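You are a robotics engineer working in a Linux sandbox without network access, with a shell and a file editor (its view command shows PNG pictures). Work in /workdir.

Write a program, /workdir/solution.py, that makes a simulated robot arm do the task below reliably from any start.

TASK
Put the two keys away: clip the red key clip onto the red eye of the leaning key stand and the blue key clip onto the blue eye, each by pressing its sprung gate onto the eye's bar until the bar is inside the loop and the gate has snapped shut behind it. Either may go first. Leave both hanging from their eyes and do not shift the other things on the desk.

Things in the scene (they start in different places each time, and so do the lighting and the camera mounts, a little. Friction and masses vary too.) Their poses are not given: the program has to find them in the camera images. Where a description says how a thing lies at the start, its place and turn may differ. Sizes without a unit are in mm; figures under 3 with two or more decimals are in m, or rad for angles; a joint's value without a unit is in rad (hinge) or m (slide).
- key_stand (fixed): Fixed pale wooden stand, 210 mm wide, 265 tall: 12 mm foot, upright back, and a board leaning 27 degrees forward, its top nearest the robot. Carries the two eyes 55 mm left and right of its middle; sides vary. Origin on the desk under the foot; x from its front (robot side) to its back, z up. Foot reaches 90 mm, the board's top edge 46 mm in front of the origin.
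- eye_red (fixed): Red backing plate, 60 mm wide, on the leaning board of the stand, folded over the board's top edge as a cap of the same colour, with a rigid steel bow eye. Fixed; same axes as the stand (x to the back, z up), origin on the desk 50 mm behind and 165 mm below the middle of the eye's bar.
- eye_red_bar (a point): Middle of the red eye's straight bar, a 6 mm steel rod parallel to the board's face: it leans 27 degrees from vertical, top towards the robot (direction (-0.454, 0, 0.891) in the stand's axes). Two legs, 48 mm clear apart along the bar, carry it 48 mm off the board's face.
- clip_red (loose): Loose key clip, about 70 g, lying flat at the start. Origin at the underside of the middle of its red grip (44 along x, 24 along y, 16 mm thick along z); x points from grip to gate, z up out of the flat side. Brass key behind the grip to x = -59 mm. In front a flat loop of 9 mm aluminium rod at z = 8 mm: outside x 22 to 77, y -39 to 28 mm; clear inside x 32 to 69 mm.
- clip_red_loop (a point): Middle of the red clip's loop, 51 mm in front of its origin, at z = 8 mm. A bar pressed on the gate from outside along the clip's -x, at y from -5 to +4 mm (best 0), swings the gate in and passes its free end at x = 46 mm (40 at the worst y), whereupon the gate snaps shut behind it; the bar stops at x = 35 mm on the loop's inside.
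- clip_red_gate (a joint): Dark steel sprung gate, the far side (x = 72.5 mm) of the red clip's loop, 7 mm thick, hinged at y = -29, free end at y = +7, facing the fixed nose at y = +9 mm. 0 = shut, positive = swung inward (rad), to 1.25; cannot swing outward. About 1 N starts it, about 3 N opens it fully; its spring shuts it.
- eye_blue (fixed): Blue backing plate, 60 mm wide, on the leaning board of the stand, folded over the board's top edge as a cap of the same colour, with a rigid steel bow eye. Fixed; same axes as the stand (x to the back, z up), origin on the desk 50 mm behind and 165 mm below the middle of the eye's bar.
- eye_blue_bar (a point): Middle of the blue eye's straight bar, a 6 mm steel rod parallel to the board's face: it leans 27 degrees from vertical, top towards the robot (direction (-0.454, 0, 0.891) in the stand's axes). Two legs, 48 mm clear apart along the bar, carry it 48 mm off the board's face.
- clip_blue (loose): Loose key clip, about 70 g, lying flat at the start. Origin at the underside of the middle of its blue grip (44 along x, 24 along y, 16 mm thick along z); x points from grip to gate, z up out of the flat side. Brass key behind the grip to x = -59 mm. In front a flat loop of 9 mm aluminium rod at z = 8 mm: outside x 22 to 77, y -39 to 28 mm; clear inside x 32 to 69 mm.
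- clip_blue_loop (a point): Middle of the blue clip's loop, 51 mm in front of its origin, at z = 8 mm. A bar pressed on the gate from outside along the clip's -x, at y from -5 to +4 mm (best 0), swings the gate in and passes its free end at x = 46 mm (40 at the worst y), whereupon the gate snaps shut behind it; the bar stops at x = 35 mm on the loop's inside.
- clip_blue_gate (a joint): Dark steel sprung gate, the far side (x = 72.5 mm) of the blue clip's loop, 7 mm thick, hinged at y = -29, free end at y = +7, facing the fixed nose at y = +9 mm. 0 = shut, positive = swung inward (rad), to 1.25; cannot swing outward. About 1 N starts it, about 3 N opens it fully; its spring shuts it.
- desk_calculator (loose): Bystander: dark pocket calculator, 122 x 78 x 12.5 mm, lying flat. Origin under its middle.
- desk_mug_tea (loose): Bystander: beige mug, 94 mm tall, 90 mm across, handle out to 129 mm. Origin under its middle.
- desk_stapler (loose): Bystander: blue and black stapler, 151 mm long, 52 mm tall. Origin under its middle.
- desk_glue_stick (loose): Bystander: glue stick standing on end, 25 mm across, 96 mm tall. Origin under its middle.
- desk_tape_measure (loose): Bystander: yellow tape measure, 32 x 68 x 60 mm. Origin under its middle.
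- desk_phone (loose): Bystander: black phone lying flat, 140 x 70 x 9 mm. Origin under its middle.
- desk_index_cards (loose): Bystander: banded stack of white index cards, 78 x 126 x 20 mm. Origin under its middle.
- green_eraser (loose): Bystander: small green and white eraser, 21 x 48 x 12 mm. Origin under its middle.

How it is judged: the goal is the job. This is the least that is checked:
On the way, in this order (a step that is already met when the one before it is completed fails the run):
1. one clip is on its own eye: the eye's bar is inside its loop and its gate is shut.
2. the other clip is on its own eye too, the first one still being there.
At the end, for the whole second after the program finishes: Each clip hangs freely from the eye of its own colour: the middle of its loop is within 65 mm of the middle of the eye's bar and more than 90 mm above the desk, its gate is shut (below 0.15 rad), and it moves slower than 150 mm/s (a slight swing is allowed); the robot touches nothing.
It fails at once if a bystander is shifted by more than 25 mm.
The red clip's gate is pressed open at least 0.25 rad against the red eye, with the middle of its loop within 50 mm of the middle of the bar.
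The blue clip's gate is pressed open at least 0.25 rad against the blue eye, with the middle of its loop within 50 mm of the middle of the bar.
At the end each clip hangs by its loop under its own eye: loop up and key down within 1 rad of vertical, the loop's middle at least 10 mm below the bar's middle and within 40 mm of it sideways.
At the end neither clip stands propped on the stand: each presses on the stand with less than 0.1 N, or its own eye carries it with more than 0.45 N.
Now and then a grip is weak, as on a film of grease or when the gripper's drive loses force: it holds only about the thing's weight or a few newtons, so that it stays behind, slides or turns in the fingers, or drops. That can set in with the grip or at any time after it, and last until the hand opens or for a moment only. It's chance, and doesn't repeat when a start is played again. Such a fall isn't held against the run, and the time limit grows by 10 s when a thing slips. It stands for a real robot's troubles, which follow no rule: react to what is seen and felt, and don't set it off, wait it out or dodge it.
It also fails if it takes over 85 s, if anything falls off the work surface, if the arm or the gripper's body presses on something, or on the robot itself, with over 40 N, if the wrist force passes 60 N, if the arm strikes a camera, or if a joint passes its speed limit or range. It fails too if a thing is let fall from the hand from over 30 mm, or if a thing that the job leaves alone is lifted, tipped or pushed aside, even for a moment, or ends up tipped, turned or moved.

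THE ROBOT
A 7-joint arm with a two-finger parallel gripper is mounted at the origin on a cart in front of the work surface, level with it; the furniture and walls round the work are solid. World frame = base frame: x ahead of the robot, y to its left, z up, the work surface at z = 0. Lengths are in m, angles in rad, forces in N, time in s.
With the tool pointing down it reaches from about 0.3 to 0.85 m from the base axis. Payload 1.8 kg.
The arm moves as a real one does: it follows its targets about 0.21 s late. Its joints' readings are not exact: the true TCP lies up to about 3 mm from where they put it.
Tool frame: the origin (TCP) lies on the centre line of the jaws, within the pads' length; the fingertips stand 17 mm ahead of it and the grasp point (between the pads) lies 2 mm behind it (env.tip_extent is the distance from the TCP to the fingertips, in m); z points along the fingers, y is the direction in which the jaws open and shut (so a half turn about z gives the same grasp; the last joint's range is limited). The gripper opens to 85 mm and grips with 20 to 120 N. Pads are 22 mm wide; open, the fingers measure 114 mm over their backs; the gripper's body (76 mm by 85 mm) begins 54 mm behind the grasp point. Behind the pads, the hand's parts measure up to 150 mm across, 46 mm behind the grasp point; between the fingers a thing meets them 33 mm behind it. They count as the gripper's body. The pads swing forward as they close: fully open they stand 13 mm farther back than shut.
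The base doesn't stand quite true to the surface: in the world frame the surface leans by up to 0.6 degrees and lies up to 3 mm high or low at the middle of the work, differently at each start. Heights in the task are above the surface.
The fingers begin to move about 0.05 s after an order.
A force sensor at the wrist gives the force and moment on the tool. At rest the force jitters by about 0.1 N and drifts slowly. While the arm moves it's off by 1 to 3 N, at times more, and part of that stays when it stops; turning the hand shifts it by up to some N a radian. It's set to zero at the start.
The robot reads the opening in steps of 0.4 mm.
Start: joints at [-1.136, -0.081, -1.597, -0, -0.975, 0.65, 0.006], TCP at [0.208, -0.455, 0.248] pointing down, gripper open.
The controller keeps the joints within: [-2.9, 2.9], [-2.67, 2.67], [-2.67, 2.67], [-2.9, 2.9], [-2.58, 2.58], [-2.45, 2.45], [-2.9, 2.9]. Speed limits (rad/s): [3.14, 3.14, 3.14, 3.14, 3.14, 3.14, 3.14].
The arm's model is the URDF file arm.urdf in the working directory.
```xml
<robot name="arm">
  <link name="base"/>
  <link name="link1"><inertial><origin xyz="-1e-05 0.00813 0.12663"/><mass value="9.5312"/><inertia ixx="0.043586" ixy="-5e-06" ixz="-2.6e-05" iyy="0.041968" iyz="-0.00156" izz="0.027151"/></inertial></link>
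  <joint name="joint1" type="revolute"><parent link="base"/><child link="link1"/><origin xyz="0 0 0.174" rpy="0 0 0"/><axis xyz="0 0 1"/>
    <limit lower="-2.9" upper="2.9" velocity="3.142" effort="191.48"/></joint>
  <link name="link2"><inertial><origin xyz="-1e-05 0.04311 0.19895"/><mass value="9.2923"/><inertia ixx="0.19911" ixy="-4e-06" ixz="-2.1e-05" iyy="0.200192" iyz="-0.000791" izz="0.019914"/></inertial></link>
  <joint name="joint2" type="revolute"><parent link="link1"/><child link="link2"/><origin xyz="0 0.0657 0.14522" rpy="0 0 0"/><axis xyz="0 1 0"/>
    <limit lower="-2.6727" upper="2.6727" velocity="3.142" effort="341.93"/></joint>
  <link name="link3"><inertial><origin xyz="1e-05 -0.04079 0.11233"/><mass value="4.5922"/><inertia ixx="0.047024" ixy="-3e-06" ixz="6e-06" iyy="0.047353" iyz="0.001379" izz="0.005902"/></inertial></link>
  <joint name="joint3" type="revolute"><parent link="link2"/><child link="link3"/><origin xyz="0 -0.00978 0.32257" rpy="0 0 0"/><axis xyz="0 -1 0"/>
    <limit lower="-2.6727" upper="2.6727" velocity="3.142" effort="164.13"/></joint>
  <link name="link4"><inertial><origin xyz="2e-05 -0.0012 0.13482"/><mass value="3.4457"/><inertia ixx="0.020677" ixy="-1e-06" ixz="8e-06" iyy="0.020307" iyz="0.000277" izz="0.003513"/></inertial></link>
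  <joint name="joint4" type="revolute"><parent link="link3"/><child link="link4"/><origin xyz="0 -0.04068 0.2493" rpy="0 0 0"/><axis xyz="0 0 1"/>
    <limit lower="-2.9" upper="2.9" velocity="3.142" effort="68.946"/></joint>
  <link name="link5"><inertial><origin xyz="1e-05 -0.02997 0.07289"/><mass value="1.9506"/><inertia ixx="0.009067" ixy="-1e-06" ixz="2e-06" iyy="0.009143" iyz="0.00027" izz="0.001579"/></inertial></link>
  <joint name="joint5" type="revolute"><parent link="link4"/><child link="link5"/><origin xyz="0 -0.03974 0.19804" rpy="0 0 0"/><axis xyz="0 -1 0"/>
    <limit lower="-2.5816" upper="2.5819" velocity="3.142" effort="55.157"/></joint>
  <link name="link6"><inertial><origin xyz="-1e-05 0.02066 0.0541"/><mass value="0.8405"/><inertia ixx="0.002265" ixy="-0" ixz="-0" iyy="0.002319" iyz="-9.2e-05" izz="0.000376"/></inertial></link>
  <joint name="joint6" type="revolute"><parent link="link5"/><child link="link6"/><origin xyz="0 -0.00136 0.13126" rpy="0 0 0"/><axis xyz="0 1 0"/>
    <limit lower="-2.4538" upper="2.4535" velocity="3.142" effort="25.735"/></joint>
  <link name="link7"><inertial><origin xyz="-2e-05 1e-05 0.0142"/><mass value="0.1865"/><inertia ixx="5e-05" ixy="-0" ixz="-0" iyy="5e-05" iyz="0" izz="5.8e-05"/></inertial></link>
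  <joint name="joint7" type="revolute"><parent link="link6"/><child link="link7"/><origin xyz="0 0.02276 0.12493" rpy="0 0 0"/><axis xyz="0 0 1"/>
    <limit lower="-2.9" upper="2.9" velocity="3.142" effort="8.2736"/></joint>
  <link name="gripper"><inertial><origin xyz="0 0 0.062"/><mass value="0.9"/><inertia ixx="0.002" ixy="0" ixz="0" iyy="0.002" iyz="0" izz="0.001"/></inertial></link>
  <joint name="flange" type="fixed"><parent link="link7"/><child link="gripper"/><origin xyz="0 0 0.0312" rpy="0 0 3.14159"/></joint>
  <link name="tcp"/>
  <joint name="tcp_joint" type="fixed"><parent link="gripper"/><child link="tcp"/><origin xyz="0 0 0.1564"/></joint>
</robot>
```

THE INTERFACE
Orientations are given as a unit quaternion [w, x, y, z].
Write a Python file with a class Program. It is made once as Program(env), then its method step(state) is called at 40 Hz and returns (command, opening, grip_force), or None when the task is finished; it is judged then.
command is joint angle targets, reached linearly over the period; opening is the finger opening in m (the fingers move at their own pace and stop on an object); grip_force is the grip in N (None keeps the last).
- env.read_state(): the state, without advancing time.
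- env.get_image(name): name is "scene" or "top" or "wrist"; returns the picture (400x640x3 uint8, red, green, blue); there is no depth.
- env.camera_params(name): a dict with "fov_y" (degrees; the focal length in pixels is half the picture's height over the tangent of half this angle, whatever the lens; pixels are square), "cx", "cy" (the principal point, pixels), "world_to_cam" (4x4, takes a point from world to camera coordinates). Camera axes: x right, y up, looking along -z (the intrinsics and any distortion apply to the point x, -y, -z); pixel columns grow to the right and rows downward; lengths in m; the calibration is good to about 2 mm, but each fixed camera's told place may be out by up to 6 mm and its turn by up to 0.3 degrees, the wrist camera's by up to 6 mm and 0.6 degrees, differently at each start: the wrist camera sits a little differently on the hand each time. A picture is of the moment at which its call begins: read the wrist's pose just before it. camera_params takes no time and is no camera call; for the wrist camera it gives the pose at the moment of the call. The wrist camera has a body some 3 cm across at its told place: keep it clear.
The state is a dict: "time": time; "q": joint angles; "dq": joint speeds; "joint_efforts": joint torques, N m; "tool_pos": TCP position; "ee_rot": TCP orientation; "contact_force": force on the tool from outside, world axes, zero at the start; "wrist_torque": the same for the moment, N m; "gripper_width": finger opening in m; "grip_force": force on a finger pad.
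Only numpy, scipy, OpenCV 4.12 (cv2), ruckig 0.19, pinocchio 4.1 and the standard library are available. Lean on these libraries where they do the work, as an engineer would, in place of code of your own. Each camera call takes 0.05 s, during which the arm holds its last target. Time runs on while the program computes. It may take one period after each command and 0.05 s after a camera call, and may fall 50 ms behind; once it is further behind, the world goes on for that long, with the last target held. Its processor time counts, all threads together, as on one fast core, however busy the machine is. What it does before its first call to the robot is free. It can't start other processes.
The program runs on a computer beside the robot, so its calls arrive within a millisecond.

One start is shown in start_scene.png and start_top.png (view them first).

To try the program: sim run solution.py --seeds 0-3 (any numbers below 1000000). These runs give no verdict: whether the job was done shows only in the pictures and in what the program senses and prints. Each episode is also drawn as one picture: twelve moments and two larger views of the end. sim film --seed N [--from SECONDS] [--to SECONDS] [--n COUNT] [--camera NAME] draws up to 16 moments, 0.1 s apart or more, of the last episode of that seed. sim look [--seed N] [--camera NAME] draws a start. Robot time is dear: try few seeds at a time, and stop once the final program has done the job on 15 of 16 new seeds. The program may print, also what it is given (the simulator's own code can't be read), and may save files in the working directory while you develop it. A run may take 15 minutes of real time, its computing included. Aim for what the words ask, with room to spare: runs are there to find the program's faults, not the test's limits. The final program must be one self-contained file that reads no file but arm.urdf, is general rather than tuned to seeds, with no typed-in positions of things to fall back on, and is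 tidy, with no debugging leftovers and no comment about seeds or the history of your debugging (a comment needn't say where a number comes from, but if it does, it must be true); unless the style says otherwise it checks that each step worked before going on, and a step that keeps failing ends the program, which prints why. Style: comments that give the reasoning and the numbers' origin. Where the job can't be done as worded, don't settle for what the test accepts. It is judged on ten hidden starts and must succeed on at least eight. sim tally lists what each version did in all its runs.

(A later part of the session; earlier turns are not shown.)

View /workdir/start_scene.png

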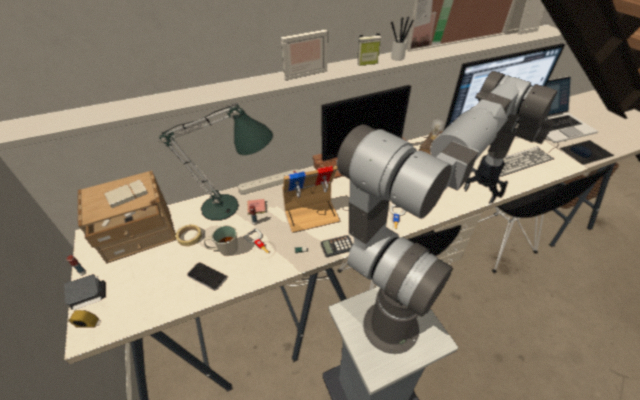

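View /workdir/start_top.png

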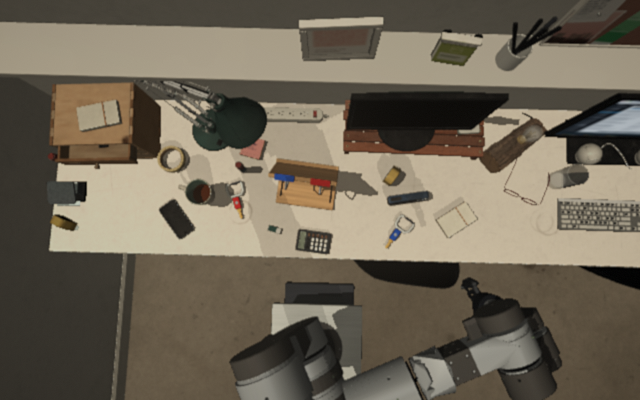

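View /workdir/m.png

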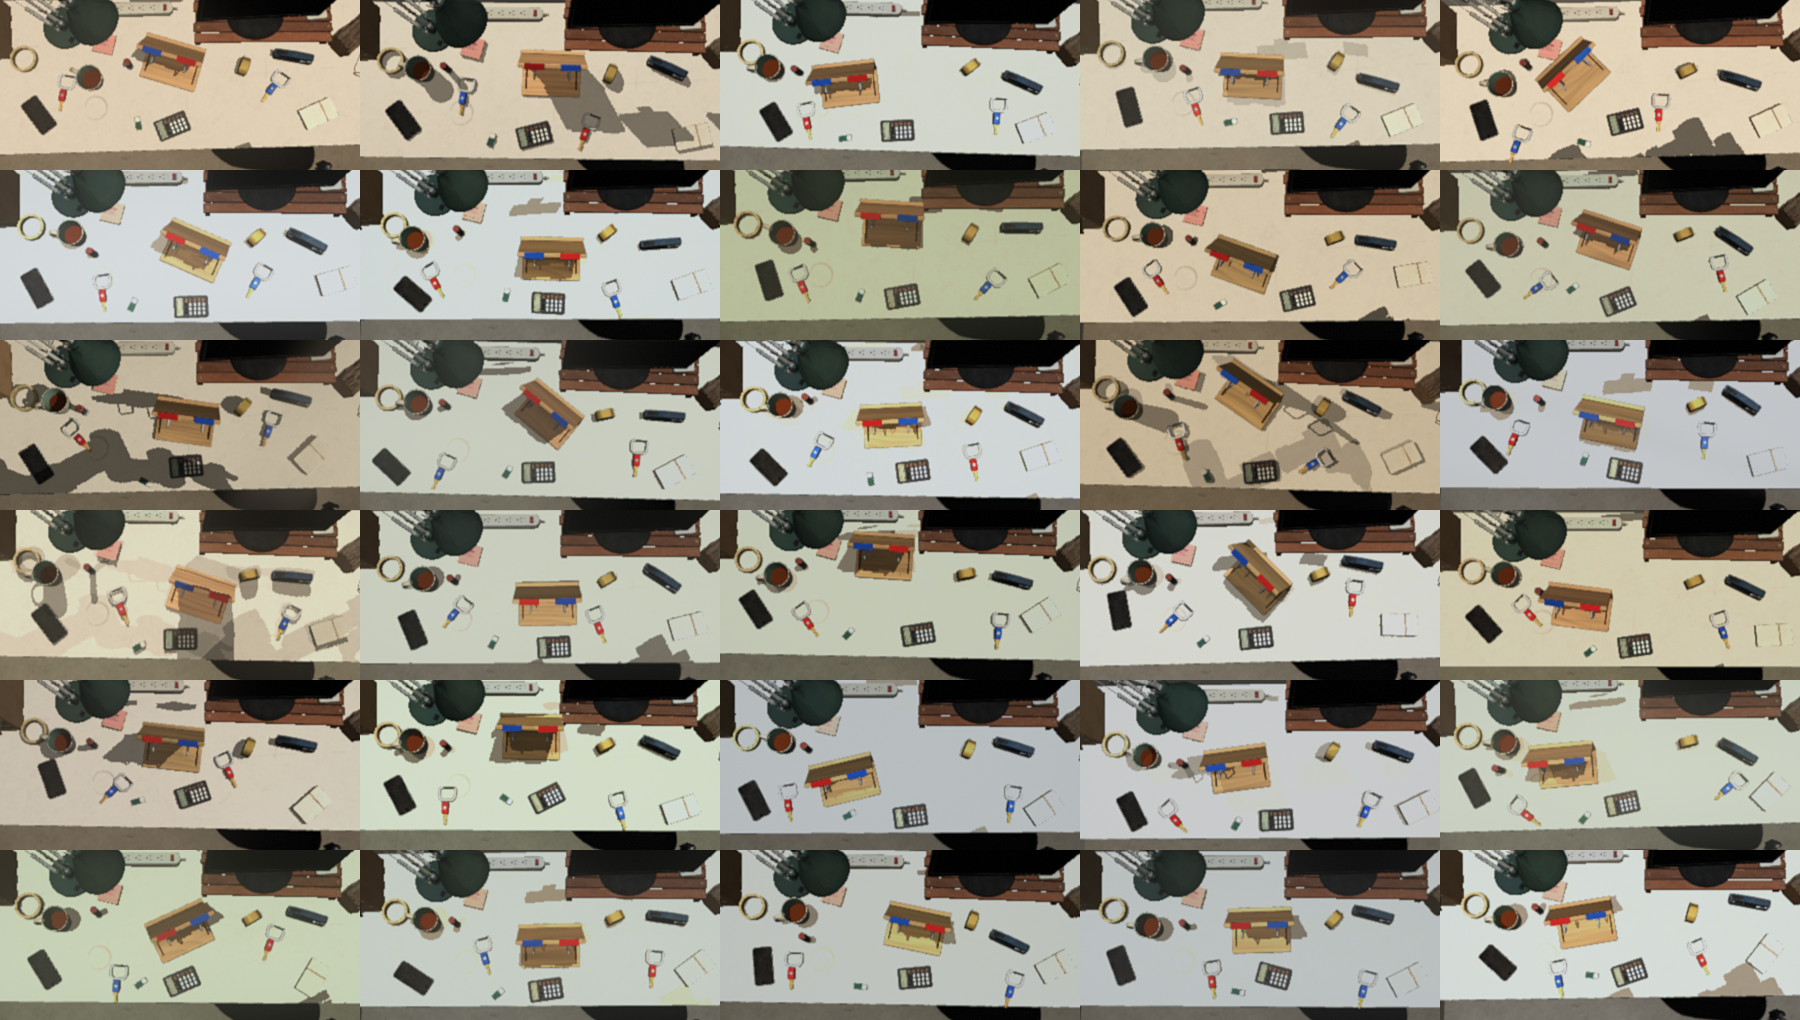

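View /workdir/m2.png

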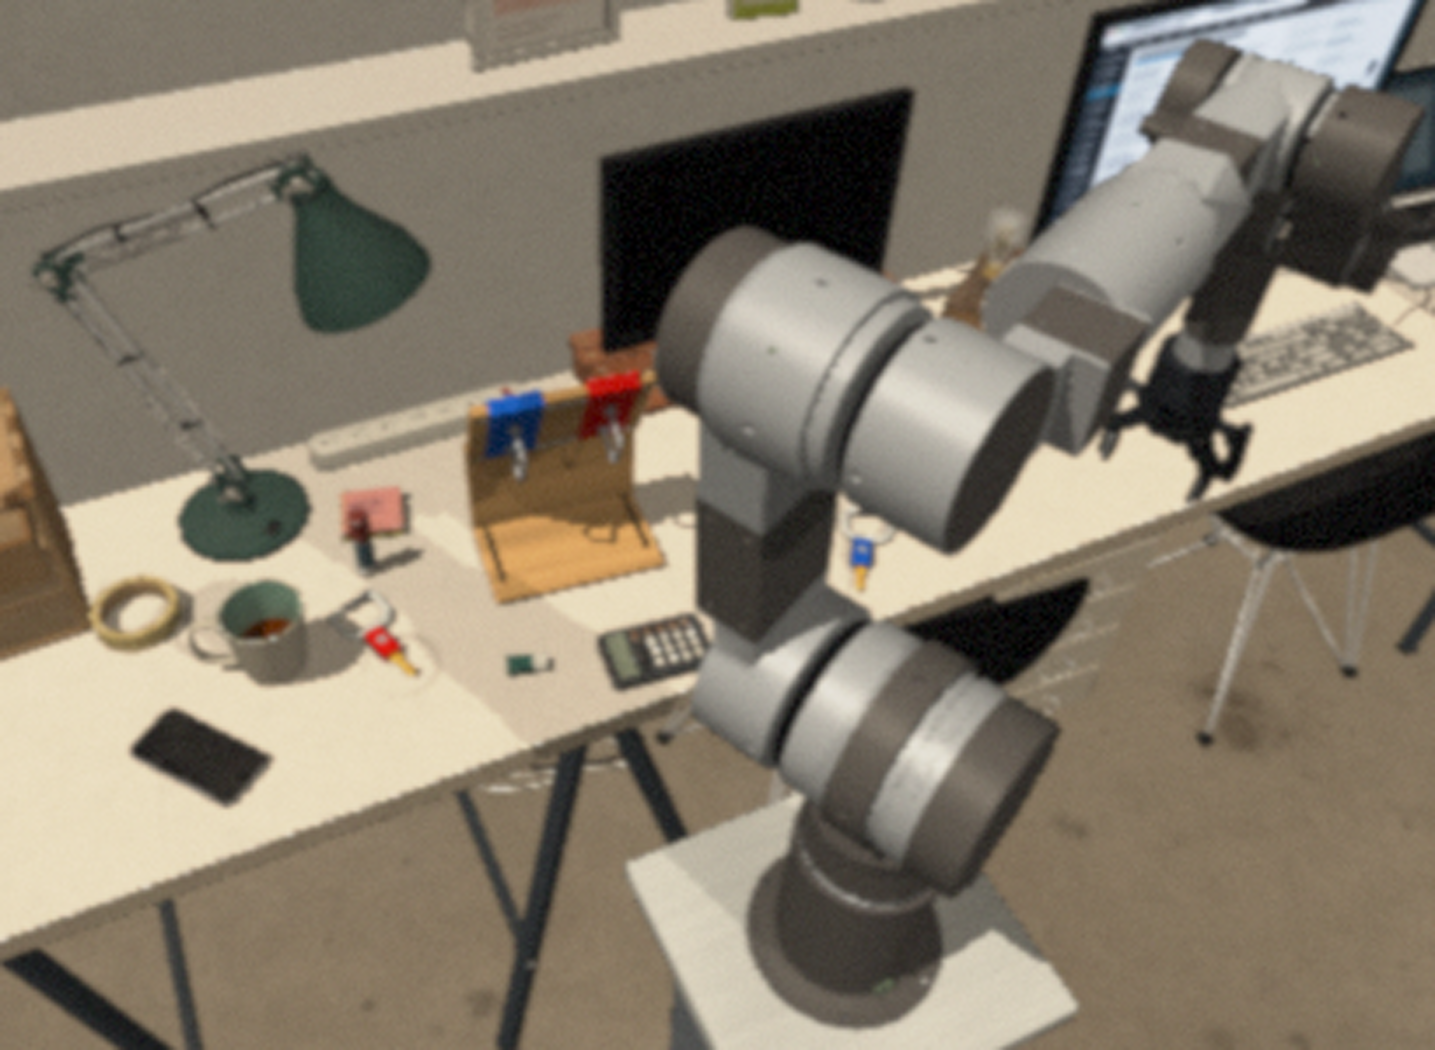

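```bash
cd /workdir; cat > dev/a1.py <<'E'
import numpy as np, pickle, cv2
np.set_printoptions(precision=3,suppress=True,linewidth=150)
D=pickle.load(open('d/p0.pkl','rb')); p=D['top'][0]
f=200/np.tan(np.radians(p['fov_y'])/2); C=np.linalg.inv(p['world_to_cam'])
def back(uv,z):
    r=np.c_[(uv[:,0]-p['cx'])/f,-(uv[:,1]-p['cy'])/f,-np.ones(len(uv))]@C[:3,:3].T
    return C[:3,3]+r*((z-C[2,3])/r[:,2:])
for s in range(10,40):
    I=cv2.imread(f'looks/top_{s}.png')[...,::-1].astype('f4')
    w=np.median(I[200:250,150:500].reshape(-1,3),0); J=I/w
    r,g,b=J[...,0],J[...,1],J[...,2]
    print(s,w)
    for n,sc in (('r',(r-np.maximum(g,b))/(r+.05)),('b',(b-np.maximum(r,g))/(b+.05))):
        N,L,S,c=cv2.connectedComponentsWithStats((sc>(.5 if n=='r' else .3)).astype('u1'))
        o=[]
        for i in range(1,N):
            P=back(c[i:i+1],0.016)[0]
            if S[i,4]>8 and .3<P[0]<.8 and abs(P[1])<.6: o.append(f'[{S[i,4]} {P[0]:.2f},{P[1]:.2f} s{sc[L==i].max():.2f} v{J[L==i].max():.2f}]')
        print('  ',n,*o)
E
python3 dev/a1.py
```

```text
10 [223. 206. 179.]
   r [112 0.61,-0.03 s0.68 v0.79] [42 0.50,0.41 s0.65 v0.87]
   b [118 0.65,0.10 s0.50 v0.80] [60 0.51,-0.33 s0.50 v1.03]
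11 [213. 200. 177.]
   r [111 0.59,0.02 s0.77 v0.69] [58 0.35,-0.16 s0.77 v0.80]
   b [125 0.59,-0.11 s0.59 v0.82] [71 0.49,0.27 s0.59 v0.98]
12 [209. 213. 203.]
   r [173 0.60,0.46 s0.55 v0.48] [14 0.59,0.38 s0.55 v0.70] [126 0.55,0.15 s0.79 v0.86] [51 0.40,0.33 s0.78 v0.98]
   b [125 0.54,0.28 s0.56 v0.82] [62 0.40,-0.34 s0.50 v1.04]
13 [216. 206. 184.]
   r [121 0.57,-0.03 s0.67 v0.85] [44 0.45,0.23 s0.67 v1.01]
   b [123 0.58,0.10 s0.50 v0.82] [58 0.39,-0.29 s0.47 v1.00]
14 [227. 211. 185.]
   r [139 0.55,0.23 s0.74 v0.96] [21 0.53,0.39 s0.53 v0.40] [56 0.42,-0.14 s0.78 v0.98]
   b [136 0.64,0.13 s0.55 v0.95] [68 0.32,0.37 s0.56 v0.95]
15 [212. 217. 219.]
   r [117 0.59,0.01 s0.67 v0.97] [21 0.40,0.27 s0.64 v0.98] [21 0.38,0.27 s0.64 v0.98]
   b [115 0.53,-0.11 s0.45 v0.90] [29 0.42,-0.27 s0.35 v0.99]
16 [208. 216. 214.]
   r [15 0.63,0.30 s0.55 v0.76] [184 0.59,0.44 s0.57 v0.53] [136 0.52,-0.11 s0.82 v0.97] [49 0.43,0.37 s0.79 v0.97]
   b [125 0.53,0.02 s0.54 v0.83] [58 0.36,-0.26 s0.52 v0.95]
17 [185. 189. 155.]
   r [126 0.67,0.10 s0.70 v0.88] [51 0.42,0.34 s0.68 v0.98]
   b [121 0.66,-0.03 s0.49 v0.72] [57 0.41,-0.30 s0.48 v0.90]
18 [211. 196. 169.]
   r [112 0.53,0.14 s0.79 v0.78] [50 0.44,0.36 s0.77 v0.84]
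   b [121 0.48,0.02 s0.57 v0.85] [64 0.44,-0.29 s0.55 v0.97]
19 [199. 197. 173.]
   r [112 0.63,0.12 s0.69 v0.79] [51 0.45,-0.36 s0.77 v0.96]
   b [120 0.58,-0.00 s0.53 v0.73] [51 0.42,0.29 s0.49 v0.85]
20 [191. 179. 155.]
   r [127 0.56,0.04 s0.78 v0.86] [55 0.48,0.35 s0.80 v0.86]
   b [125 0.54,-0.09 s0.59 v0.87] [54 0.50,-0.32 s0.47 v0.95]
21 [199. 204. 190.]
   r [107 0.63,0.03 s0.66 v0.80] [54 0.40,-0.34 s0.75 v0.97]
   b [112 0.55,-0.07 s0.48 v0.69] [51 0.36,0.35 s0.45 v0.87]
22 [208. 213. 213.]
   r [13 0.64,0.34 s0.57 v0.81] [187 0.60,0.42 s0.58 v0.57] [127 0.54,0.10 s0.81 v0.98] [46 0.38,-0.26 s0.76 v0.97]
   b [119 0.54,-0.03 s0.51 v0.88] [51 0.44,0.30 s0.47 v1.03]
23 [196. 179. 148.]
   r [119 0.63,0.00 s0.77 v0.79] [51 0.46,0.28 s0.79 v0.79]
   b [131 0.70,0.10 s0.60 v0.92] [68 0.39,-0.18 s0.59 v0.95]
24 [193. 196. 200.]
   r [52 0.61,0.44 s0.53 v0.61] [115 0.53,-0.02 s0.68 v0.97] [56 0.48,0.38 s0.80 v0.98]
   b [103 0.56,0.11 s0.46 v0.81] [47 0.46,-0.30 s0.43 v0.98]
25 [203. 189. 165.]
   r [90 0.52,-0.14 s0.58 v0.65] [46 0.48,0.21 s0.64 v1.03]
   b [94 0.56,-0.02 s0.44 v0.78] [59 0.42,-0.37 s0.49 v0.92]
26 [200. 205. 189.]
   r [115 0.50,0.04 s0.73 v0.95] [49 0.41,-0.21 s0.72 v0.98]
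   b [117 0.50,-0.09 s0.52 v0.80] [56 0.46,0.31 s0.50 v0.96]
27 [194. 200. 180.]
   r [133 0.70,0.00 s0.80 v0.90] [15 0.66,0.36 s0.56 v0.66] [189 0.60,0.43 s0.56 v0.45] [54 0.43,0.32 s0.81 v0.97]
   b [127 0.71,0.13 s0.59 v0.77] [63 0.39,-0.35 s0.58 v0.92]
28 [213. 214. 206.]
   r [90 0.61,0.41 s0.55 v0.46] [11 0.60,0.32 s0.54 v0.67] [127 0.57,-0.02 s0.79 v0.84] [55 0.50,-0.33 s0.78 v0.98]
   b [119 0.66,0.07 s0.57 v0.73] [59 0.44,0.31 s0.56 v0.89]
29 [209. 201. 173.]
   r [84 0.60,0.40 s0.55 v0.42] [11 0.55,0.29 s0.54 v0.61] [132 0.48,0.10 s0.78 v0.90] [56 0.46,0.32 s0.80 v0.98]
   b [119 0.50,0.23 s0.62 v0.80] [63 0.39,-0.36 s0.58 v0.92]
30 [205. 194. 177.]
   r [119 0.62,0.09 s0.69 v0.76] [46 0.50,-0.18 s0.75 v0.89]
   b [123 0.61,-0.03 s0.55 v0.74] [60 0.44,0.24 s0.54 v0.85]
31 [210. 220. 199.]
   r [136 0.66,-0.03 s0.79 v0.90] [183 0.62,0.45 s0.57 v0.51] [15 0.61,0.34 s0.57 v0.73] [54 0.38,0.34 s0.78 v0.98]
   b [131 0.66,0.10 s0.56 v0.78] [65 0.35,-0.28 s0.53 v1.05]
32 [183. 188. 190.]
   r [195 0.62,0.42 s0.57 v0.55] [13 0.60,0.34 s0.54 v0.81] [128 0.47,0.28 s0.81 v0.98] [54 0.39,0.39 s0.79 v0.97]
   b [123 0.50,0.15 s0.54 v0.91] [59 0.37,-0.39 s0.53 v0.98]
33 [200. 202. 202.]
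   r [118 0.56,0.40 s0.55 v0.50] [123 0.54,0.03 s0.80 v0.90] [11 0.54,0.28 s0.53 v0.71] [58 0.34,0.30 s0.81 v0.97]
   b [126 0.52,0.16 s0.55 v0.87] [64 0.35,-0.37 s0.55 v0.95]
34 [203. 209. 194.]
   r [114 0.54,0.29 s0.67 v0.97] [43 0.36,0.33 s0.65 v0.97]
   b [117 0.54,0.16 s0.47 v0.87] [50 0.44,-0.38 s0.44 v1.04]
35 [199. 209. 181.]
   r [109 0.53,0.05 s0.62 v0.84] [43 0.49,-0.32 s0.65 v0.95]
   b [127 0.58,-0.07 s0.48 v0.82] [60 0.35,0.23 s0.46 v0.97]
36 [197. 204. 195.]
   r [130 0.50,-0.10 s0.72 v0.97] [50 0.39,-0.40 s0.70 v0.97]
   b [115 0.50,0.03 s0.47 v0.81] [50 0.45,0.20 s0.46 v0.93]
37 [189. 194. 189.]
   r [9 0.80,0.01 s0.59 v0.60] [196 0.62,0.37 s0.58 v0.52] [133 0.55,-0.13 s0.80 v0.98] [14 0.53,0.35 s0.56 v0.76] [60 0.40,0.38 s0.78 v0.98]
   b [121 0.58,-0.00 s0.54 v0.84] [61 0.32,-0.39 s0.53 v0.95]
38 [187. 193. 192.]
   r [118 0.56,0.07 s0.72 v0.91] [50 0.36,0.17 s0.71 v0.97]
   b [117 0.56,-0.07 s0.46 v0.83] [57 0.32,-0.36 s0.46 v0.92]
39 [213. 219. 214.]
   r [14 0.64,0.30 s0.56 v0.77] [187 0.59,0.40 s0.56 v0.54] [126 0.58,0.21 s0.80 v0.97] [52 0.43,-0.29 s0.76 v0.97]
   b [117 0.60,0.08 s0.54 v0.85] [57 0.37,0.22 s0.51 v0.94]
```

```bash
cd /workdir; cat > dev/a2.py <<'E'
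import numpy as np, pickle, cv2, pinocchio as pin
D=pickle.load(open('d/p0.pkl','rb'))
m=pin.buildModelFromUrdf('arm.urdf'); d=m.createData(); pin.framesForwardKinematics(m,d,D['st']['q'])
out=[]
for n,(x0,x1,y0,y1) in (('top',(210,590,230,400)),('scene',(230,610,40,400))):
    p,I=D[n]; f=200/np.tan(np.radians(p['fov_y'])/2); W=p['world_to_cam']; K=4
    J=cv2.resize(I[y0:y1,x0:x1,::-1],None,fx=K,fy=K,interpolation=cv2.INTER_CUBIC)
    def pr(P):
        c=W[:3,:3]@P+W[:3,3]; return (int((p['cx']+f*c[0]/-c[2]-x0)*K),int((p['cy']+f*c[1]/c[2]-y0)*K)),f/-c[2]*K
    for j in range(1,8):
        M=d.oMi[j]; a=np.array([0,0,1.]) if j in(1,4,7) else np.array([0,1.,0])
        u,s=pr(M.translation); cv2.circle(J,u,int(s*.05),(0,255,0),1); cv2.putText(J,str(j),u,0,.8,(0,0,255),2)
        for t in(-.15,-.1,-.05,.05,.1,.15): cv2.circle(J,pr(M.translation+M.rotation@a*t)[0],3,(255,0,0) if t<0 else (0,255,255),-1)
    out.append(J)
cv2.imwrite('m.png',np.vstack(out))
E
python3 dev/a2.py
```

View /workdir/m.png

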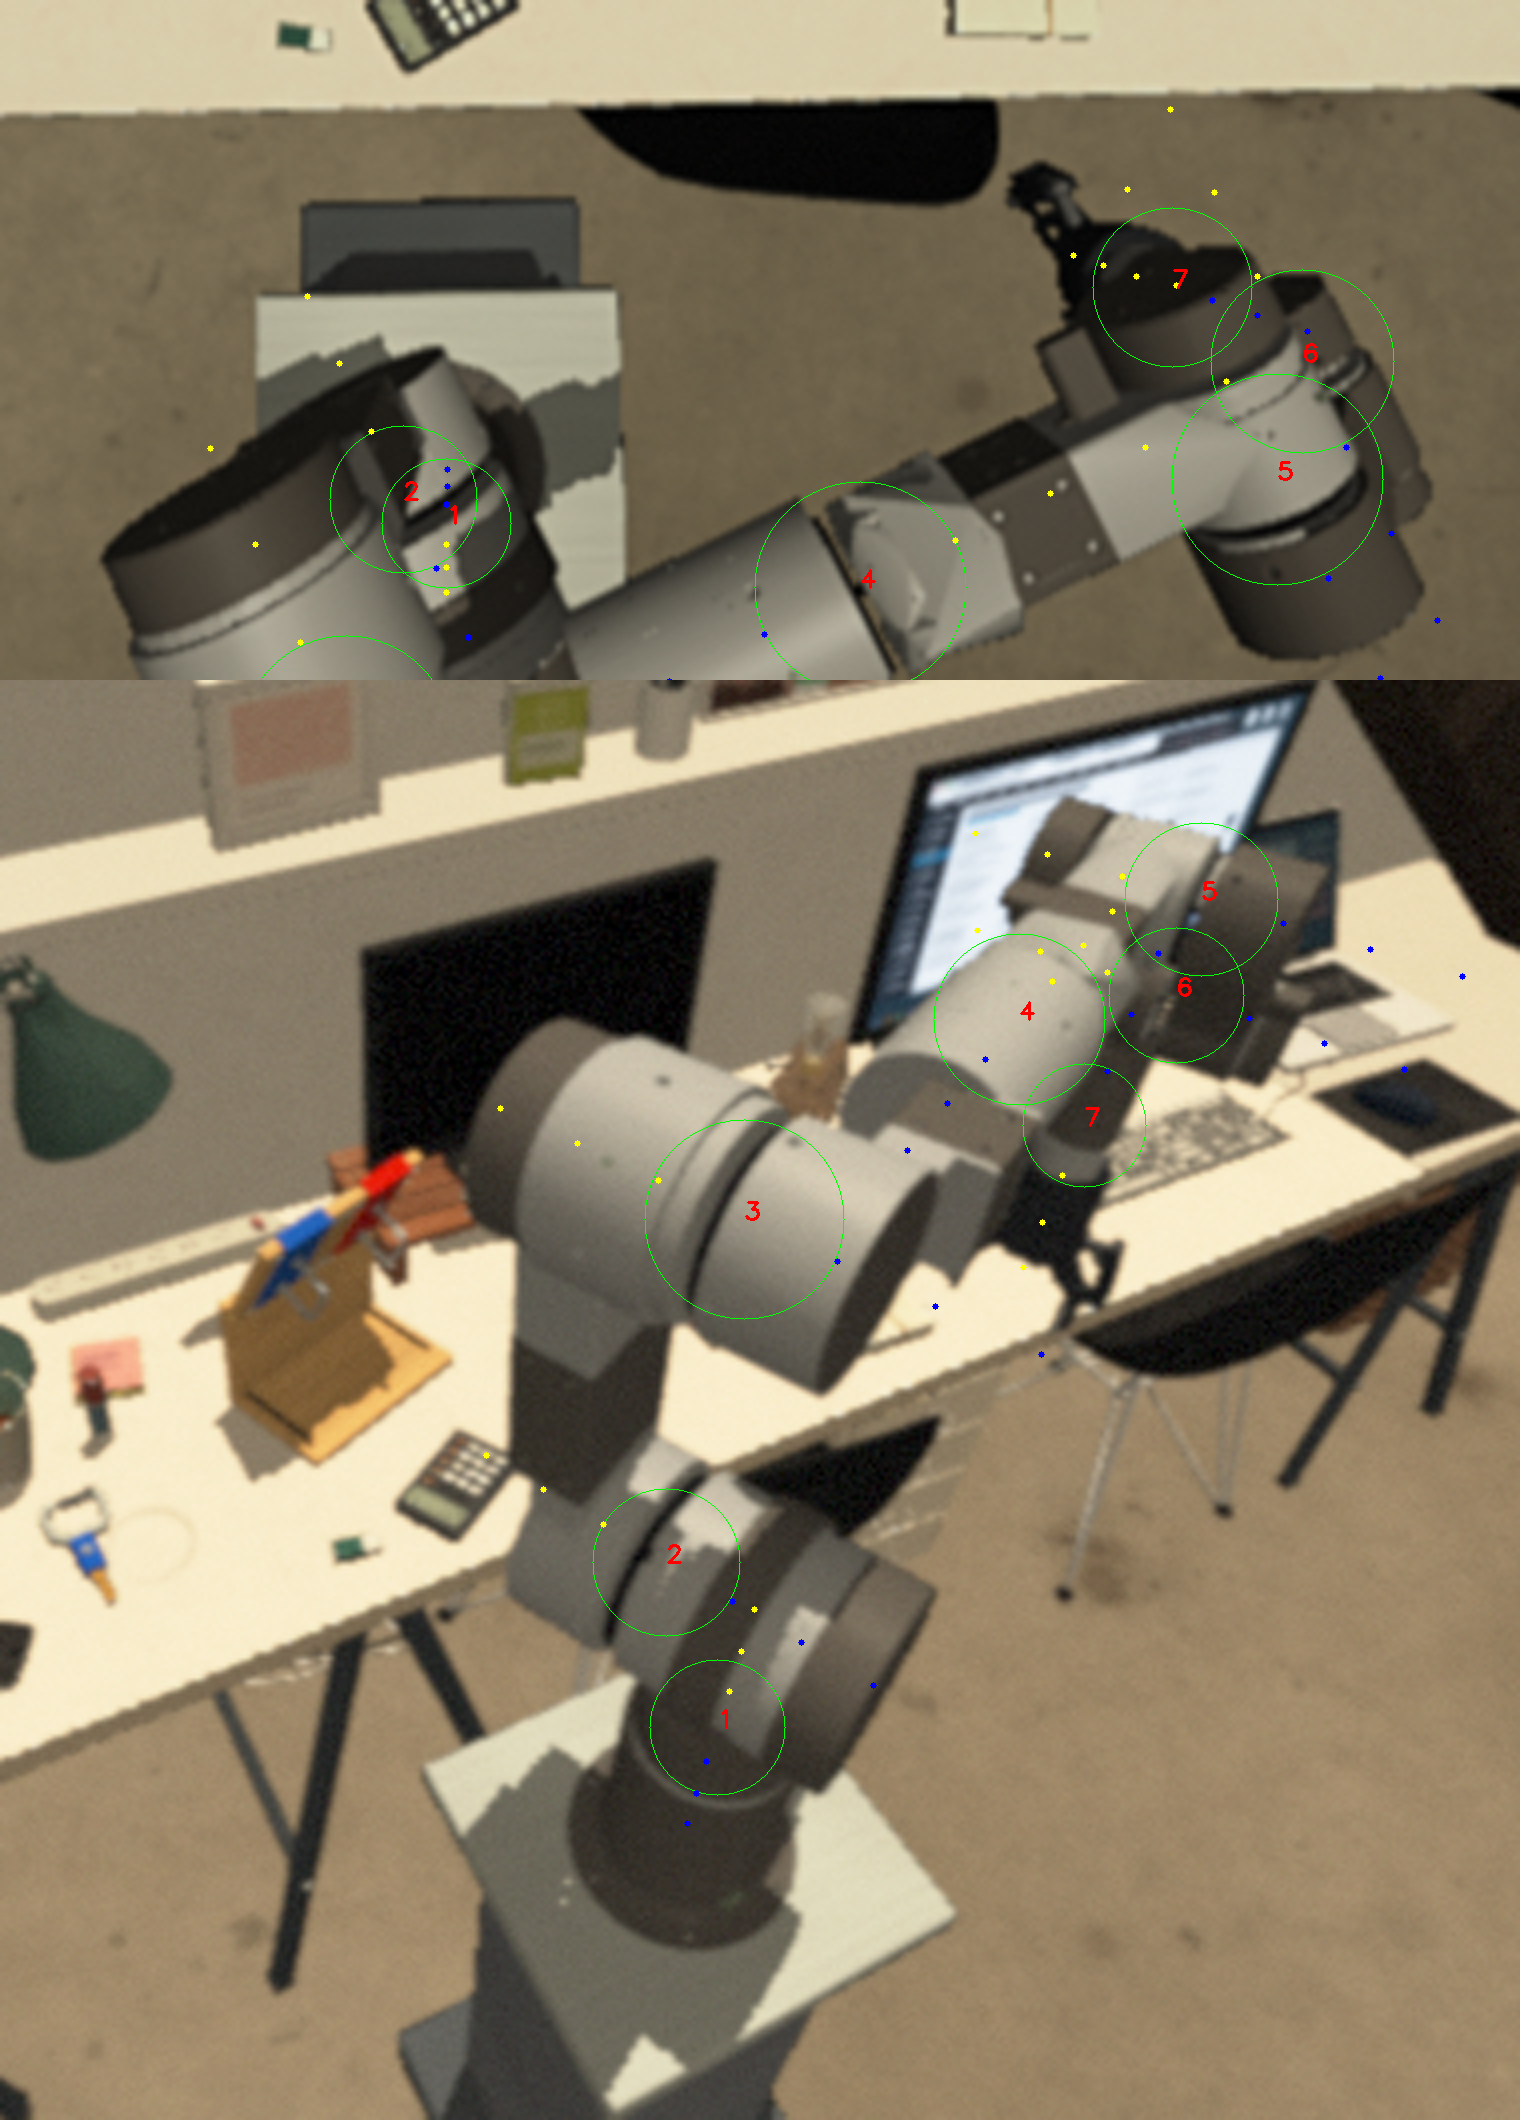

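```bash
cd /workdir; cat > dev/k0.py <<'E'
import numpy as np, pinocchio as pin, itertools
from scipy.spatial.transform import Rotation as Rot
np.set_printoptions(precision=2,suppress=True,linewidth=170)
m=pin.buildModelFromUrdf('arm.urdf'); d=m.createData(); F=m.getFrameId('tcp')
def T(R=np.eye(3),p=(0,0,0)):
    M=np.eye(4); M[:3,:3]=R; M[:3,3]=p; return M
Rz=lambda a:Rot.from_rotvec([0,0,a]).as_matrix(); Ry=lambda a:Rot.from_rotvec([0,a,0]).as_matrix()
def ik(G,q,s):
    q=q.copy(); G=pin.SE3(G)
    for i in range(60):
        J=pin.computeFrameJacobian(m,d,q,F,pin.LOCAL); pin.framesForwardKinematics(m,d,q)
        e=np.r_[pin.log6(d.oMf[F].actInv(G)).vector,s-q[4]-q[5]]
        if np.abs(e).max()<1e-6: return q
        A=np.vstack([J,[0,0,0,0,1,1,0]]); dq=np.linalg.solve(A.T@A+1e-7*np.eye(7),A.T@e)
        q+=dq*min(1,.3/np.abs(dq).max())
    return None
CAP={'col':(1,(0,0,-.17),(0,0,.1),.085),'sh':(2,(0,-.13,0),(0,.05,0),.095),'up':(2,(0,.045,0),(0,.045,.32),.06),
 'fore':(4,(0,0,-.1),(0,0,.15),.06),'j5':(5,(0,-.04,0),(0,.085,0),.062),'j6':(6,(0,-.05,0),(0,.05,0),.055),'l6':(6,(0,.023,0),(0,.023,.22),.045)}
def clear(q):
    pin.forwardKinematics(m,d,q); t=np.linspace(0,1,8)[:,None]; P={}
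    for k,(j,a,b,r) in CAP.items():
        M=d.oMi[j]; P[k]=((np.array(a)*(1-t)+np.array(b)*t)@M.rotation.T+M.translation,r)
    return min((np.linalg.norm(P[a][0][:,None]-P[b][0],axis=2).min()-P[a][1]-P[b][1],a+b) for a in('col','sh','up') for b in('j5','j6','l6'))
def tool(bar,yaw,pitch,tw,gate):  # gate: offset of gate from bar middle in stand axes
    R=Rz(yaw+tw)@Ry(-pitch); g=np.array([*bar,.165])+Rz(yaw)@gate
    return T(R@np.diag([1,-1,-1]),g+R@[-.0725,0,.011])
if __name__=='__main__':
  q0=np.array([0,-.08,-1.6,0,-.975,.65,0])
  for bar,yaw in [((.45,0),0),((.45,.05),.3),((.45,-.05),-.3),((.45,.22),.3),((.46,.1),-.3),((.52,0),0),((.52,.15),.75),((.55,.1),-.75),((.65,.05),0)]:
    for s in(-1,-2,-2.8):
        q=q0; A=tool(bar,yaw,.47,0,np.array([-.03,0,-.015]))
        pin.framesForwardKinematics(m,d,q); S=d.oMf[F].copy()
        for u in np.linspace(0,1,20): q=ik(pin.SE3.Interpolate(S,pin.SE3(A),u).homogeneous,q,-.3+(s+.3)*u)
        print(bar,yaw,s,q,'%.3f %s'%clear(q))
        for tw in(-.5,0,.5):
            qq=q; o=''
            for u in np.linspace(0,1,31):
                pt=np.radians(27+45*u)
                qn=ik(tool(bar,yaw,pt,tw*min(1,u*2),np.array([.015,0,-.015])),qq,s)
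                if qn is None: o+='X';break
                qq=qn
                if round(u*30) in(12,18,24,30): o+=' %d:%.3f'%(np.degrees(pt),clear(qq)[0])
            print('     tw',tw,o,qq)
E
python3 dev/k0.py
```

```text
(0.45, 0) 0 -1 [ 0.02 -1.25 -2.61 -0.01 -1.15  0.15  0.02] 0.076 shj6
     tw -0.5  45:0.020 54:0.023 63:0.020 72:0.017 [ 1.2   0.06 -2.66 -1.32 -1.17  0.17  2.71]
     tw 0 X [ 0.03 -1.78 -2.95 -0.02 -1.12  0.12  0.03]
     tw 0.5  45:0.019 54:0.024 63:0.021 72:0.017 [-1.29  0.03 -2.6   1.23 -1.2   0.2  -2.64]
(0.45, 0) 0 -2 [ 0.02 -0.85 -2.41 -0.01 -1.55 -0.45  0.02] 0.076 shj6
     tw -0.5  45:0.053 54:0.062 63:0.052 72:0.032 [ 1.25  0.43 -2.52 -1.34 -1.65 -0.35  2.94]
     tw 0  45:0.035 54:-0.023X [ 0.1  -1.74 -3.   -0.1  -1.47 -0.53  0.12]
     tw 0.5  45:0.042 54:0.044 63:0.036 72:0.029 [-1.33  0.41 -2.44  1.23 -1.67 -0.33 -2.86]
(0.45, 0) 0 -2.8 [ 0.02 -0.58 -2.3  -0.01 -1.88 -0.92  0.03] 0.076 shj6
     tw -0.5  45:0.047 54:0.059 63:0.047 72:0.019 [ 1.19  0.68 -2.45 -1.45 -2.03 -0.77  3.13]
     tw 0  45:0.020 54:-0.049X [ 0.78 -0.63 -3.08 -1.73 -1.71 -1.09  2.27]
     tw 0.5  45:0.028 54:0.032 63:0.030 72:0.029 [-1.29  0.67 -2.35  1.32 -2.04 -0.76 -3.02]
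(0.45, 0.05) 0.3 -1 [-0.21 -1.14 -2.57  0.23 -1.15  0.15 -0.52] 0.079 shj5
     tw -0.5  45:-0.019 54:-0.030X [ 1.11 -1.37 -3.06 -0.98 -1.14  0.14  1.52]
     tw 0  45:-0.028X [-0.44 -1.81 -2.99  0.51 -1.18  0.18 -0.69]
     tw 0.5  45:0.076 54:0.094 63:0.094 72:0.094 [-1.08  0.22 -2.37  1.15 -1.23  0.23 -2.61]
(0.45, 0.05) 0.3 -2 [-0.24 -0.77 -2.37  0.26 -1.57 -0.43 -0.6 ] 0.078 shj6
     tw -0.5  45:0.025 54:0.008 63:-0.028 72:-0.061 [ 1.38  0.37 -2.74 -1.55 -1.63 -0.37  3.11]
     tw 0  45:0.023 54:-0.018 63:-0.062 72:-0.119 [-1.44  0.38 -2.81  1.42 -1.63 -0.37 -3.18]
     tw 0.5  45:0.087 54:0.102 63:0.097 72:0.090 [-1.1   0.51 -2.21  1.15 -1.71 -0.29 -2.74]
(0.45, 0.05) 0.3 -2.8 [-0.24 -0.51 -2.26  0.28 -1.9  -0.9  -0.65] 0.075 shj6
     tw -0.5  45:0.013 54:0.009 63:-0.052 72:-0.082 [ 1.25  0.69 -2.67 -1.76 -2.05 -0.75  3.37]
     tw 0  45:-0.002 54:-0.042 63:-0.108 72:-0.123 [-1.32  0.84 -2.71  1.65 -2.03 -0.77 -3.57]
     tw 0.5  45:0.079 54:0.097 63:0.093 72:0.087 [-1.06  0.71 -2.12  1.2  -2.08 -0.72 -2.83]
(0.45, -0.05) -0.3 -1 [ 0.24 -1.14 -2.59 -0.24 -1.15  0.15  0.56] 0.078 shj5
     tw -0.5  45:0.076 54:0.093 63:0.093 72:0.098 [ 1.02  0.23 -2.43 -1.2  -1.2   0.2   2.68]
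     tw 0  45:-0.025X [ 0.45 -1.7  -2.99 -0.53 -1.13  0.13  0.76]
     tw 0.5  45:-0.019X [-1.1  -1.47 -2.98  0.89 -1.19  0.19 -1.36]
(0.45, -0.05) -0.3 -2 [ 0.27 -0.77 -2.39 -0.27 -1.56 -0.44  0.64] 0.081 shj6
     tw -0.5  45:0.101 54:0.121 63:0.126 72:0.122 [ 1.05  0.52 -2.29 -1.2  -1.68 -0.32  2.81]
     tw 0  45:0.023 54:-0.021 63:-0.078 72:-0.125 [ 1.03  0.35 -2.91 -1.84 -1.64 -0.36  3.26]
     tw 0.5  45:0.023 54:0.005 63:-0.021 72:-0.054 [-1.55  0.36 -2.66  1.35 -1.64 -0.36 -3.01]
(0.45, -0.05) -0.3 -2.8 [ 0.28 -0.51 -2.29 -0.3  -1.89 -0.91  0.7 ] 0.079 shj6
     tw -0.5  45:0.098 54:0.120 63:0.126 72:0.121 [ 1.01  0.72 -2.21 -1.27 -2.06 -0.74  2.92]
     tw 0  45:0.009 54:-0.038 63:-0.120 72:-0.133 [ 0.69  0.74 -2.81 -2.22 -2.15 -0.65  3.48]
     tw 0.5  45:-0.000 54:-0.020 63:-0.037 72:-0.074 [-1.5   0.71 -2.57  1.49 -2.02 -0.78 -3.28]
(0.45, 0.22) 0.3 -1 [ 0.69 -0.86 -2.46 -0.19 -1.05  0.05  0.44] 0.119 shj5
     tw -0.5  45:0.101 54:0.110 63:0.105 72:0.104 [ 1.46  0.27 -2.4  -1.35 -1.16  0.16  2.66]
     tw 0  45:0.023 54:-0.027X [ 1.01 -1.34 -3.03 -0.83 -0.91 -0.09  1.1 ]
     tw 0.5  45:0.032 54:0.010 63:-0.009 72:-0.028 [-0.65 -0.04 -2.72  1.53 -1.12  0.12 -2.65]
(0.45, 0.22) 0.3 -2 [ 0.71 -0.56 -2.27 -0.22 -1.5  -0.5   0.49] 0.125 shj6
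     tw -0.5  45:0.135 54:0.150 63:0.144 72:0.126 [ 1.49  0.54 -2.26 -1.35 -1.66 -0.34  2.79]
     tw 0  45:0.066 54:-0.006 63:-0.082 72:-0.093 [ 0.96  0.33 -2.88 -2.5  -1.66 -0.34  3.19]
     tw 0.5  45:0.065 54:0.044 63:0.012 72:-0.020 [-0.72  0.39 -2.57  1.56 -1.63 -0.37 -2.95]
(0.45, 0.22) 0.3 -2.8 [ 0.72 -0.33 -2.16 -0.24 -1.85 -0.95  0.53] 0.124 shj6
     tw -0.5  45:0.132 54:0.148 63:0.151 72:0.128 [ 1.44  0.73 -2.18 -1.43 -2.04 -0.76  2.9 ]
     tw 0  45:0.054 54:-0.040 63:-0.077 72:-0.088 [ 0.8   0.68 -2.76 -2.67 -2.16 -0.64  3.28]
     tw 0.5  45:0.046 54:0.025 63:0.005 72:-0.027 [-0.66  0.68 -2.48  1.68 -2.03 -0.77 -3.16]
(0.46, 0.1) -0.3 -1 [ 0.82 -0.69 -2.39 -0.44 -1.13  0.13  1.22] 0.136 shj5
     tw -0.5  45:0.193 54:0.223 63:0.227 72:0.238 [ 1.19  0.5  -2.02 -1.05 -1.27  0.27  2.58]
     tw 0  45:0.062 54:0.034 63:0.028 72:0.022 [ 1.32  0.09 -2.64 -1.4  -1.15  0.15  2.71]
     tw 0.5  45:-0.013X [ 0.53 -1.53 -2.92 -0.35 -1.02  0.02  0.49]
(0.46, 0.1) -0.3 -2 [ 0.85 -0.41 -2.21 -0.47 -1.59 -0.41  1.3 ] 0.137 shj6
     tw -0.5  45:0.207 54:0.237 63:0.245 72:0.250 [ 1.2   0.71 -1.86 -1.05 -1.76 -0.24  2.63]
     tw 0  45:0.093 54:0.077 63:0.058 72:0.036 [ 1.37  0.44 -2.5  -1.41 -1.64 -0.36  2.94]
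     tw 0.5  45:0.039 54:-0.009X [ 0.54 -1.55 -3.04 -0.46 -1.35 -0.65  0.54]
(0.46, 0.1) -0.3 -2.8 [ 0.85 -0.19 -2.11 -0.49 -1.94 -0.86  1.35] 0.136 shj6
     tw -0.5  45:0.207 54:0.238 63:0.246 72:0.250 [ 1.16  0.87 -1.75 -1.08 -2.14 -0.66  2.67]
     tw 0  45:0.089 54:0.074 63:0.054 72:0.025 [ 1.31  0.68 -2.43 -1.52 -2.03 -0.77  3.11]
     tw 0.5  45:0.020X [ 0.85 -0.56 -2.98 -1.73 -1.65 -1.15  2.18]
(0.52, 0) 0 -1 [ 0.01 -0.79 -2.42 -0.01 -1.02  0.02  0.02] 0.139 shj5
     tw -0.5  45:0.075 54:0.069 63:0.057 72:0.046 [ 0.93  0.17 -2.56 -1.57 -1.11  0.11  2.71]
     tw 0  45:0.058 54:0.002X [ 0.06 -1.33 -3.   -0.11 -0.73 -0.27  0.13]
     tw 0.5  45:0.076 54:0.071 63:0.059 72:0.048 [-1.04  0.16 -2.49  1.44 -1.14  0.14 -2.62]
(0.52, 0) 0 -2 [ 0.02 -0.51 -2.22 -0.01 -1.48 -0.52  0.02] 0.142 shj6
     tw -0.5  45:0.118 54:0.110 63:0.083 72:0.059 [ 0.98  0.48 -2.43 -1.59 -1.62 -0.38  2.9 ]
     tw 0  45:0.104 54:-0.015X [ 0.49 -0.65 -2.87 -1.49 -1.19 -0.81  1.79]
     tw 0.5  45:0.103 54:0.097 63:0.088 72:0.067 [-1.09  0.47 -2.35  1.45 -1.64 -0.36 -2.8 ]
(0.52, 0) 0 -2.8 [ 0.02 -0.29 -2.1  -0.01 -1.83 -0.97  0.02] 0.142 shj6
     tw -0.5  45:0.113 54:0.120 63:0.084 72:0.056 [ 0.92  0.7  -2.35 -1.69 -2.02 -0.78  3.05]
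     tw 0  45:0.087X [ 0.47 -0.33 -2.58 -1.2  -1.58 -1.22  1.51]
     tw 0.5  45:0.092 54:0.088 63:0.080 72:0.069 [-1.04  0.69 -2.25  1.53 -2.03 -0.77 -2.93]
(0.52, 0.15) 0.75 -1 [-0.17 -0.45 -2.21  0.41 -1.06  0.06 -1.05] 0.185 shj5
     tw -0.5  45:0.070 54:0.001X [ 0.52 -0.81 -3.06 -2.18 -0.64 -0.36  2.33]
     tw 0  45:0.107 54:0.071 63:0.056 72:0.041 [-0.68  0.15 -2.5   1.54 -1.12  0.12 -2.63]
     tw 0.5  45:0.231 54:0.256 63:0.256 72:0.258 [-0.62  0.55 -1.88  1.15 -1.26  0.26 -2.46]
(0.52, 0.15) 0.75 -2 [-0.2  -0.22 -2.02  0.43 -1.54 -0.46 -1.1 ] 0.188 shj6
     tw -0.5  45:0.110 54:-0.022X [ 0.72 -0.46 -2.87 -1.95 -1.2  -0.8   2.27]
     tw 0  45:0.132 54:0.102 63:0.084 72:0.057 [-0.73  0.47 -2.37  1.55 -1.62 -0.38 -2.82]
     tw 0.5  45:0.241 54:0.265 63:0.263 72:0.257 [-0.62  0.76 -1.7   1.14 -1.76 -0.24 -2.49]
(0.52, 0.15) 0.75 -2.8 [-0.19 -0.03 -1.9   0.44 -1.91 -0.89 -1.13] 0.185 shj6
     tw -0.5  45:0.085 54:-0.012 63:-0.034 72:-0.045 [ 0.17  0.67 -2.7   3.06 -2.14 -0.66 -3.16]
     tw 0  45:0.124 54:0.092 63:0.083 72:0.060 [-0.69  0.69 -2.27  1.64 -2.02 -0.78 -2.96]
     tw 0.5  45:0.240 54:0.265 63:0.262 72:0.256 [-0.59  0.92 -1.56  1.17 -2.14 -0.66 -2.51]
(0.55, 0.1) -0.75 -1 [ 0.74  0.   -1.86 -0.49 -1.14  0.14  1.64] 0.300 shj5
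     tw -0.5  45:0.330 54:0.331 63:0.332 72:0.333 [ 0.89  0.94 -1.28 -0.96 -1.4   0.4   2.38]
     tw 0  45:0.259 54:0.247 63:0.245 72:0.248 [ 1.02  0.54 -1.97 -1.23 -1.21  0.21  2.52]
     tw 0.5  45:0.130 54:0.063 63:0.045 72:0.028 [ 0.93  0.15 -2.61 -1.81 -1.07  0.07  2.75]
(0.55, 0.1) -0.75 -2 [ 0.75  0.2  -1.66 -0.49 -1.64 -0.36  1.65] 0.306 shj6
     tw -0.5  45:0.331 54:0.332 63:0.333 72:0.334 [ 0.88  1.16 -1.   -0.98 -1.91 -0.09  2.33]
     tw 0  45:0.283 54:0.277 63:0.281 72:0.285 [ 1.03  0.75 -1.81 -1.22 -1.71 -0.29  2.57]
     tw 0.5  45:0.173 54:0.098 63:0.060 72:0.035 [ 0.98  0.46 -2.5  -1.85 -1.6  -0.4   2.96]
(0.55, 0.1) -0.75 -2.8 [ 0.74  0.36 -1.53 -0.5  -2.02 -0.78  1.65] 0.304 upj6
     tw -0.5  45:0.302 54:0.294 63:0.292 72:0.289 [ 0.85  1.34 -0.77 -1.02 -2.31 -0.49  2.26]
     tw 0  45:0.283 54:0.278 63:0.282 72:0.285 [ 1.    0.91 -1.68 -1.26 -2.1  -0.7   2.6 ]
     tw 0.5  45:0.170 54:0.110 63:0.059 72:0.034 [ 0.92  0.69 -2.41 -1.96 -2.02 -0.78  3.1 ]
(0.65, 0.05) 0 -1 [ 0.15 -0.23 -2.04 -0.09 -0.93 -0.07  0.19] 0.255 shj5
     tw -0.5  45:0.208 54:0.200 63:0.183 72:0.172 [ 0.73  0.45 -2.19 -1.71 -1.07  0.07  2.61]
     tw 0  45:0.173 54:0.063 63:0.064 72:0.062 [ 0.08  0.18 -2.61 -3.05 -0.96 -0.04  3.11]
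     tw 0.5  45:0.180 54:0.155 63:0.131 72:0.116 [-0.62  0.34 -2.29  1.81 -1.04  0.04 -2.61]
(0.65, 0.05) 0 -2 [ 0.16 -0.03 -1.84 -0.09 -1.43 -0.57  0.2 ] 0.269 shj6
     tw -0.5  45:0.258 54:0.246 63:0.218 72:0.194 [ 0.77  0.66 -2.06 -1.71 -1.58 -0.42  2.7 ]
     tw 0  45:0.221 54:0.077 63:0.066 72:0.058 [ 0.08  0.47 -2.54 -3.05 -1.56 -0.44  3.13]
     tw 0.5  45:0.221 54:0.197 63:0.158 72:0.132 [-0.67  0.58 -2.17  1.83 -1.56 -0.44 -2.74]
(0.65, 0.05) 0 -2.8 [ 0.16  0.14 -1.7  -0.1  -1.82 -0.98  0.21] 0.269 shj6
     tw -0.5  45:0.261 54:0.265 63:0.237 72:0.209 [ 0.74  0.83 -1.95 -1.77 -1.98 -0.82  2.77]
     tw 0  45:0.212 54:0.096 63:0.080 72:0.071 [ 0.08  0.69 -2.42 -3.06 -2.01 -0.79  3.14]
     tw 0.5  45:0.215 54:0.194 63:0.175 72:0.147 [-0.64  0.77 -2.06  1.89 -1.97 -0.83 -2.83]
```

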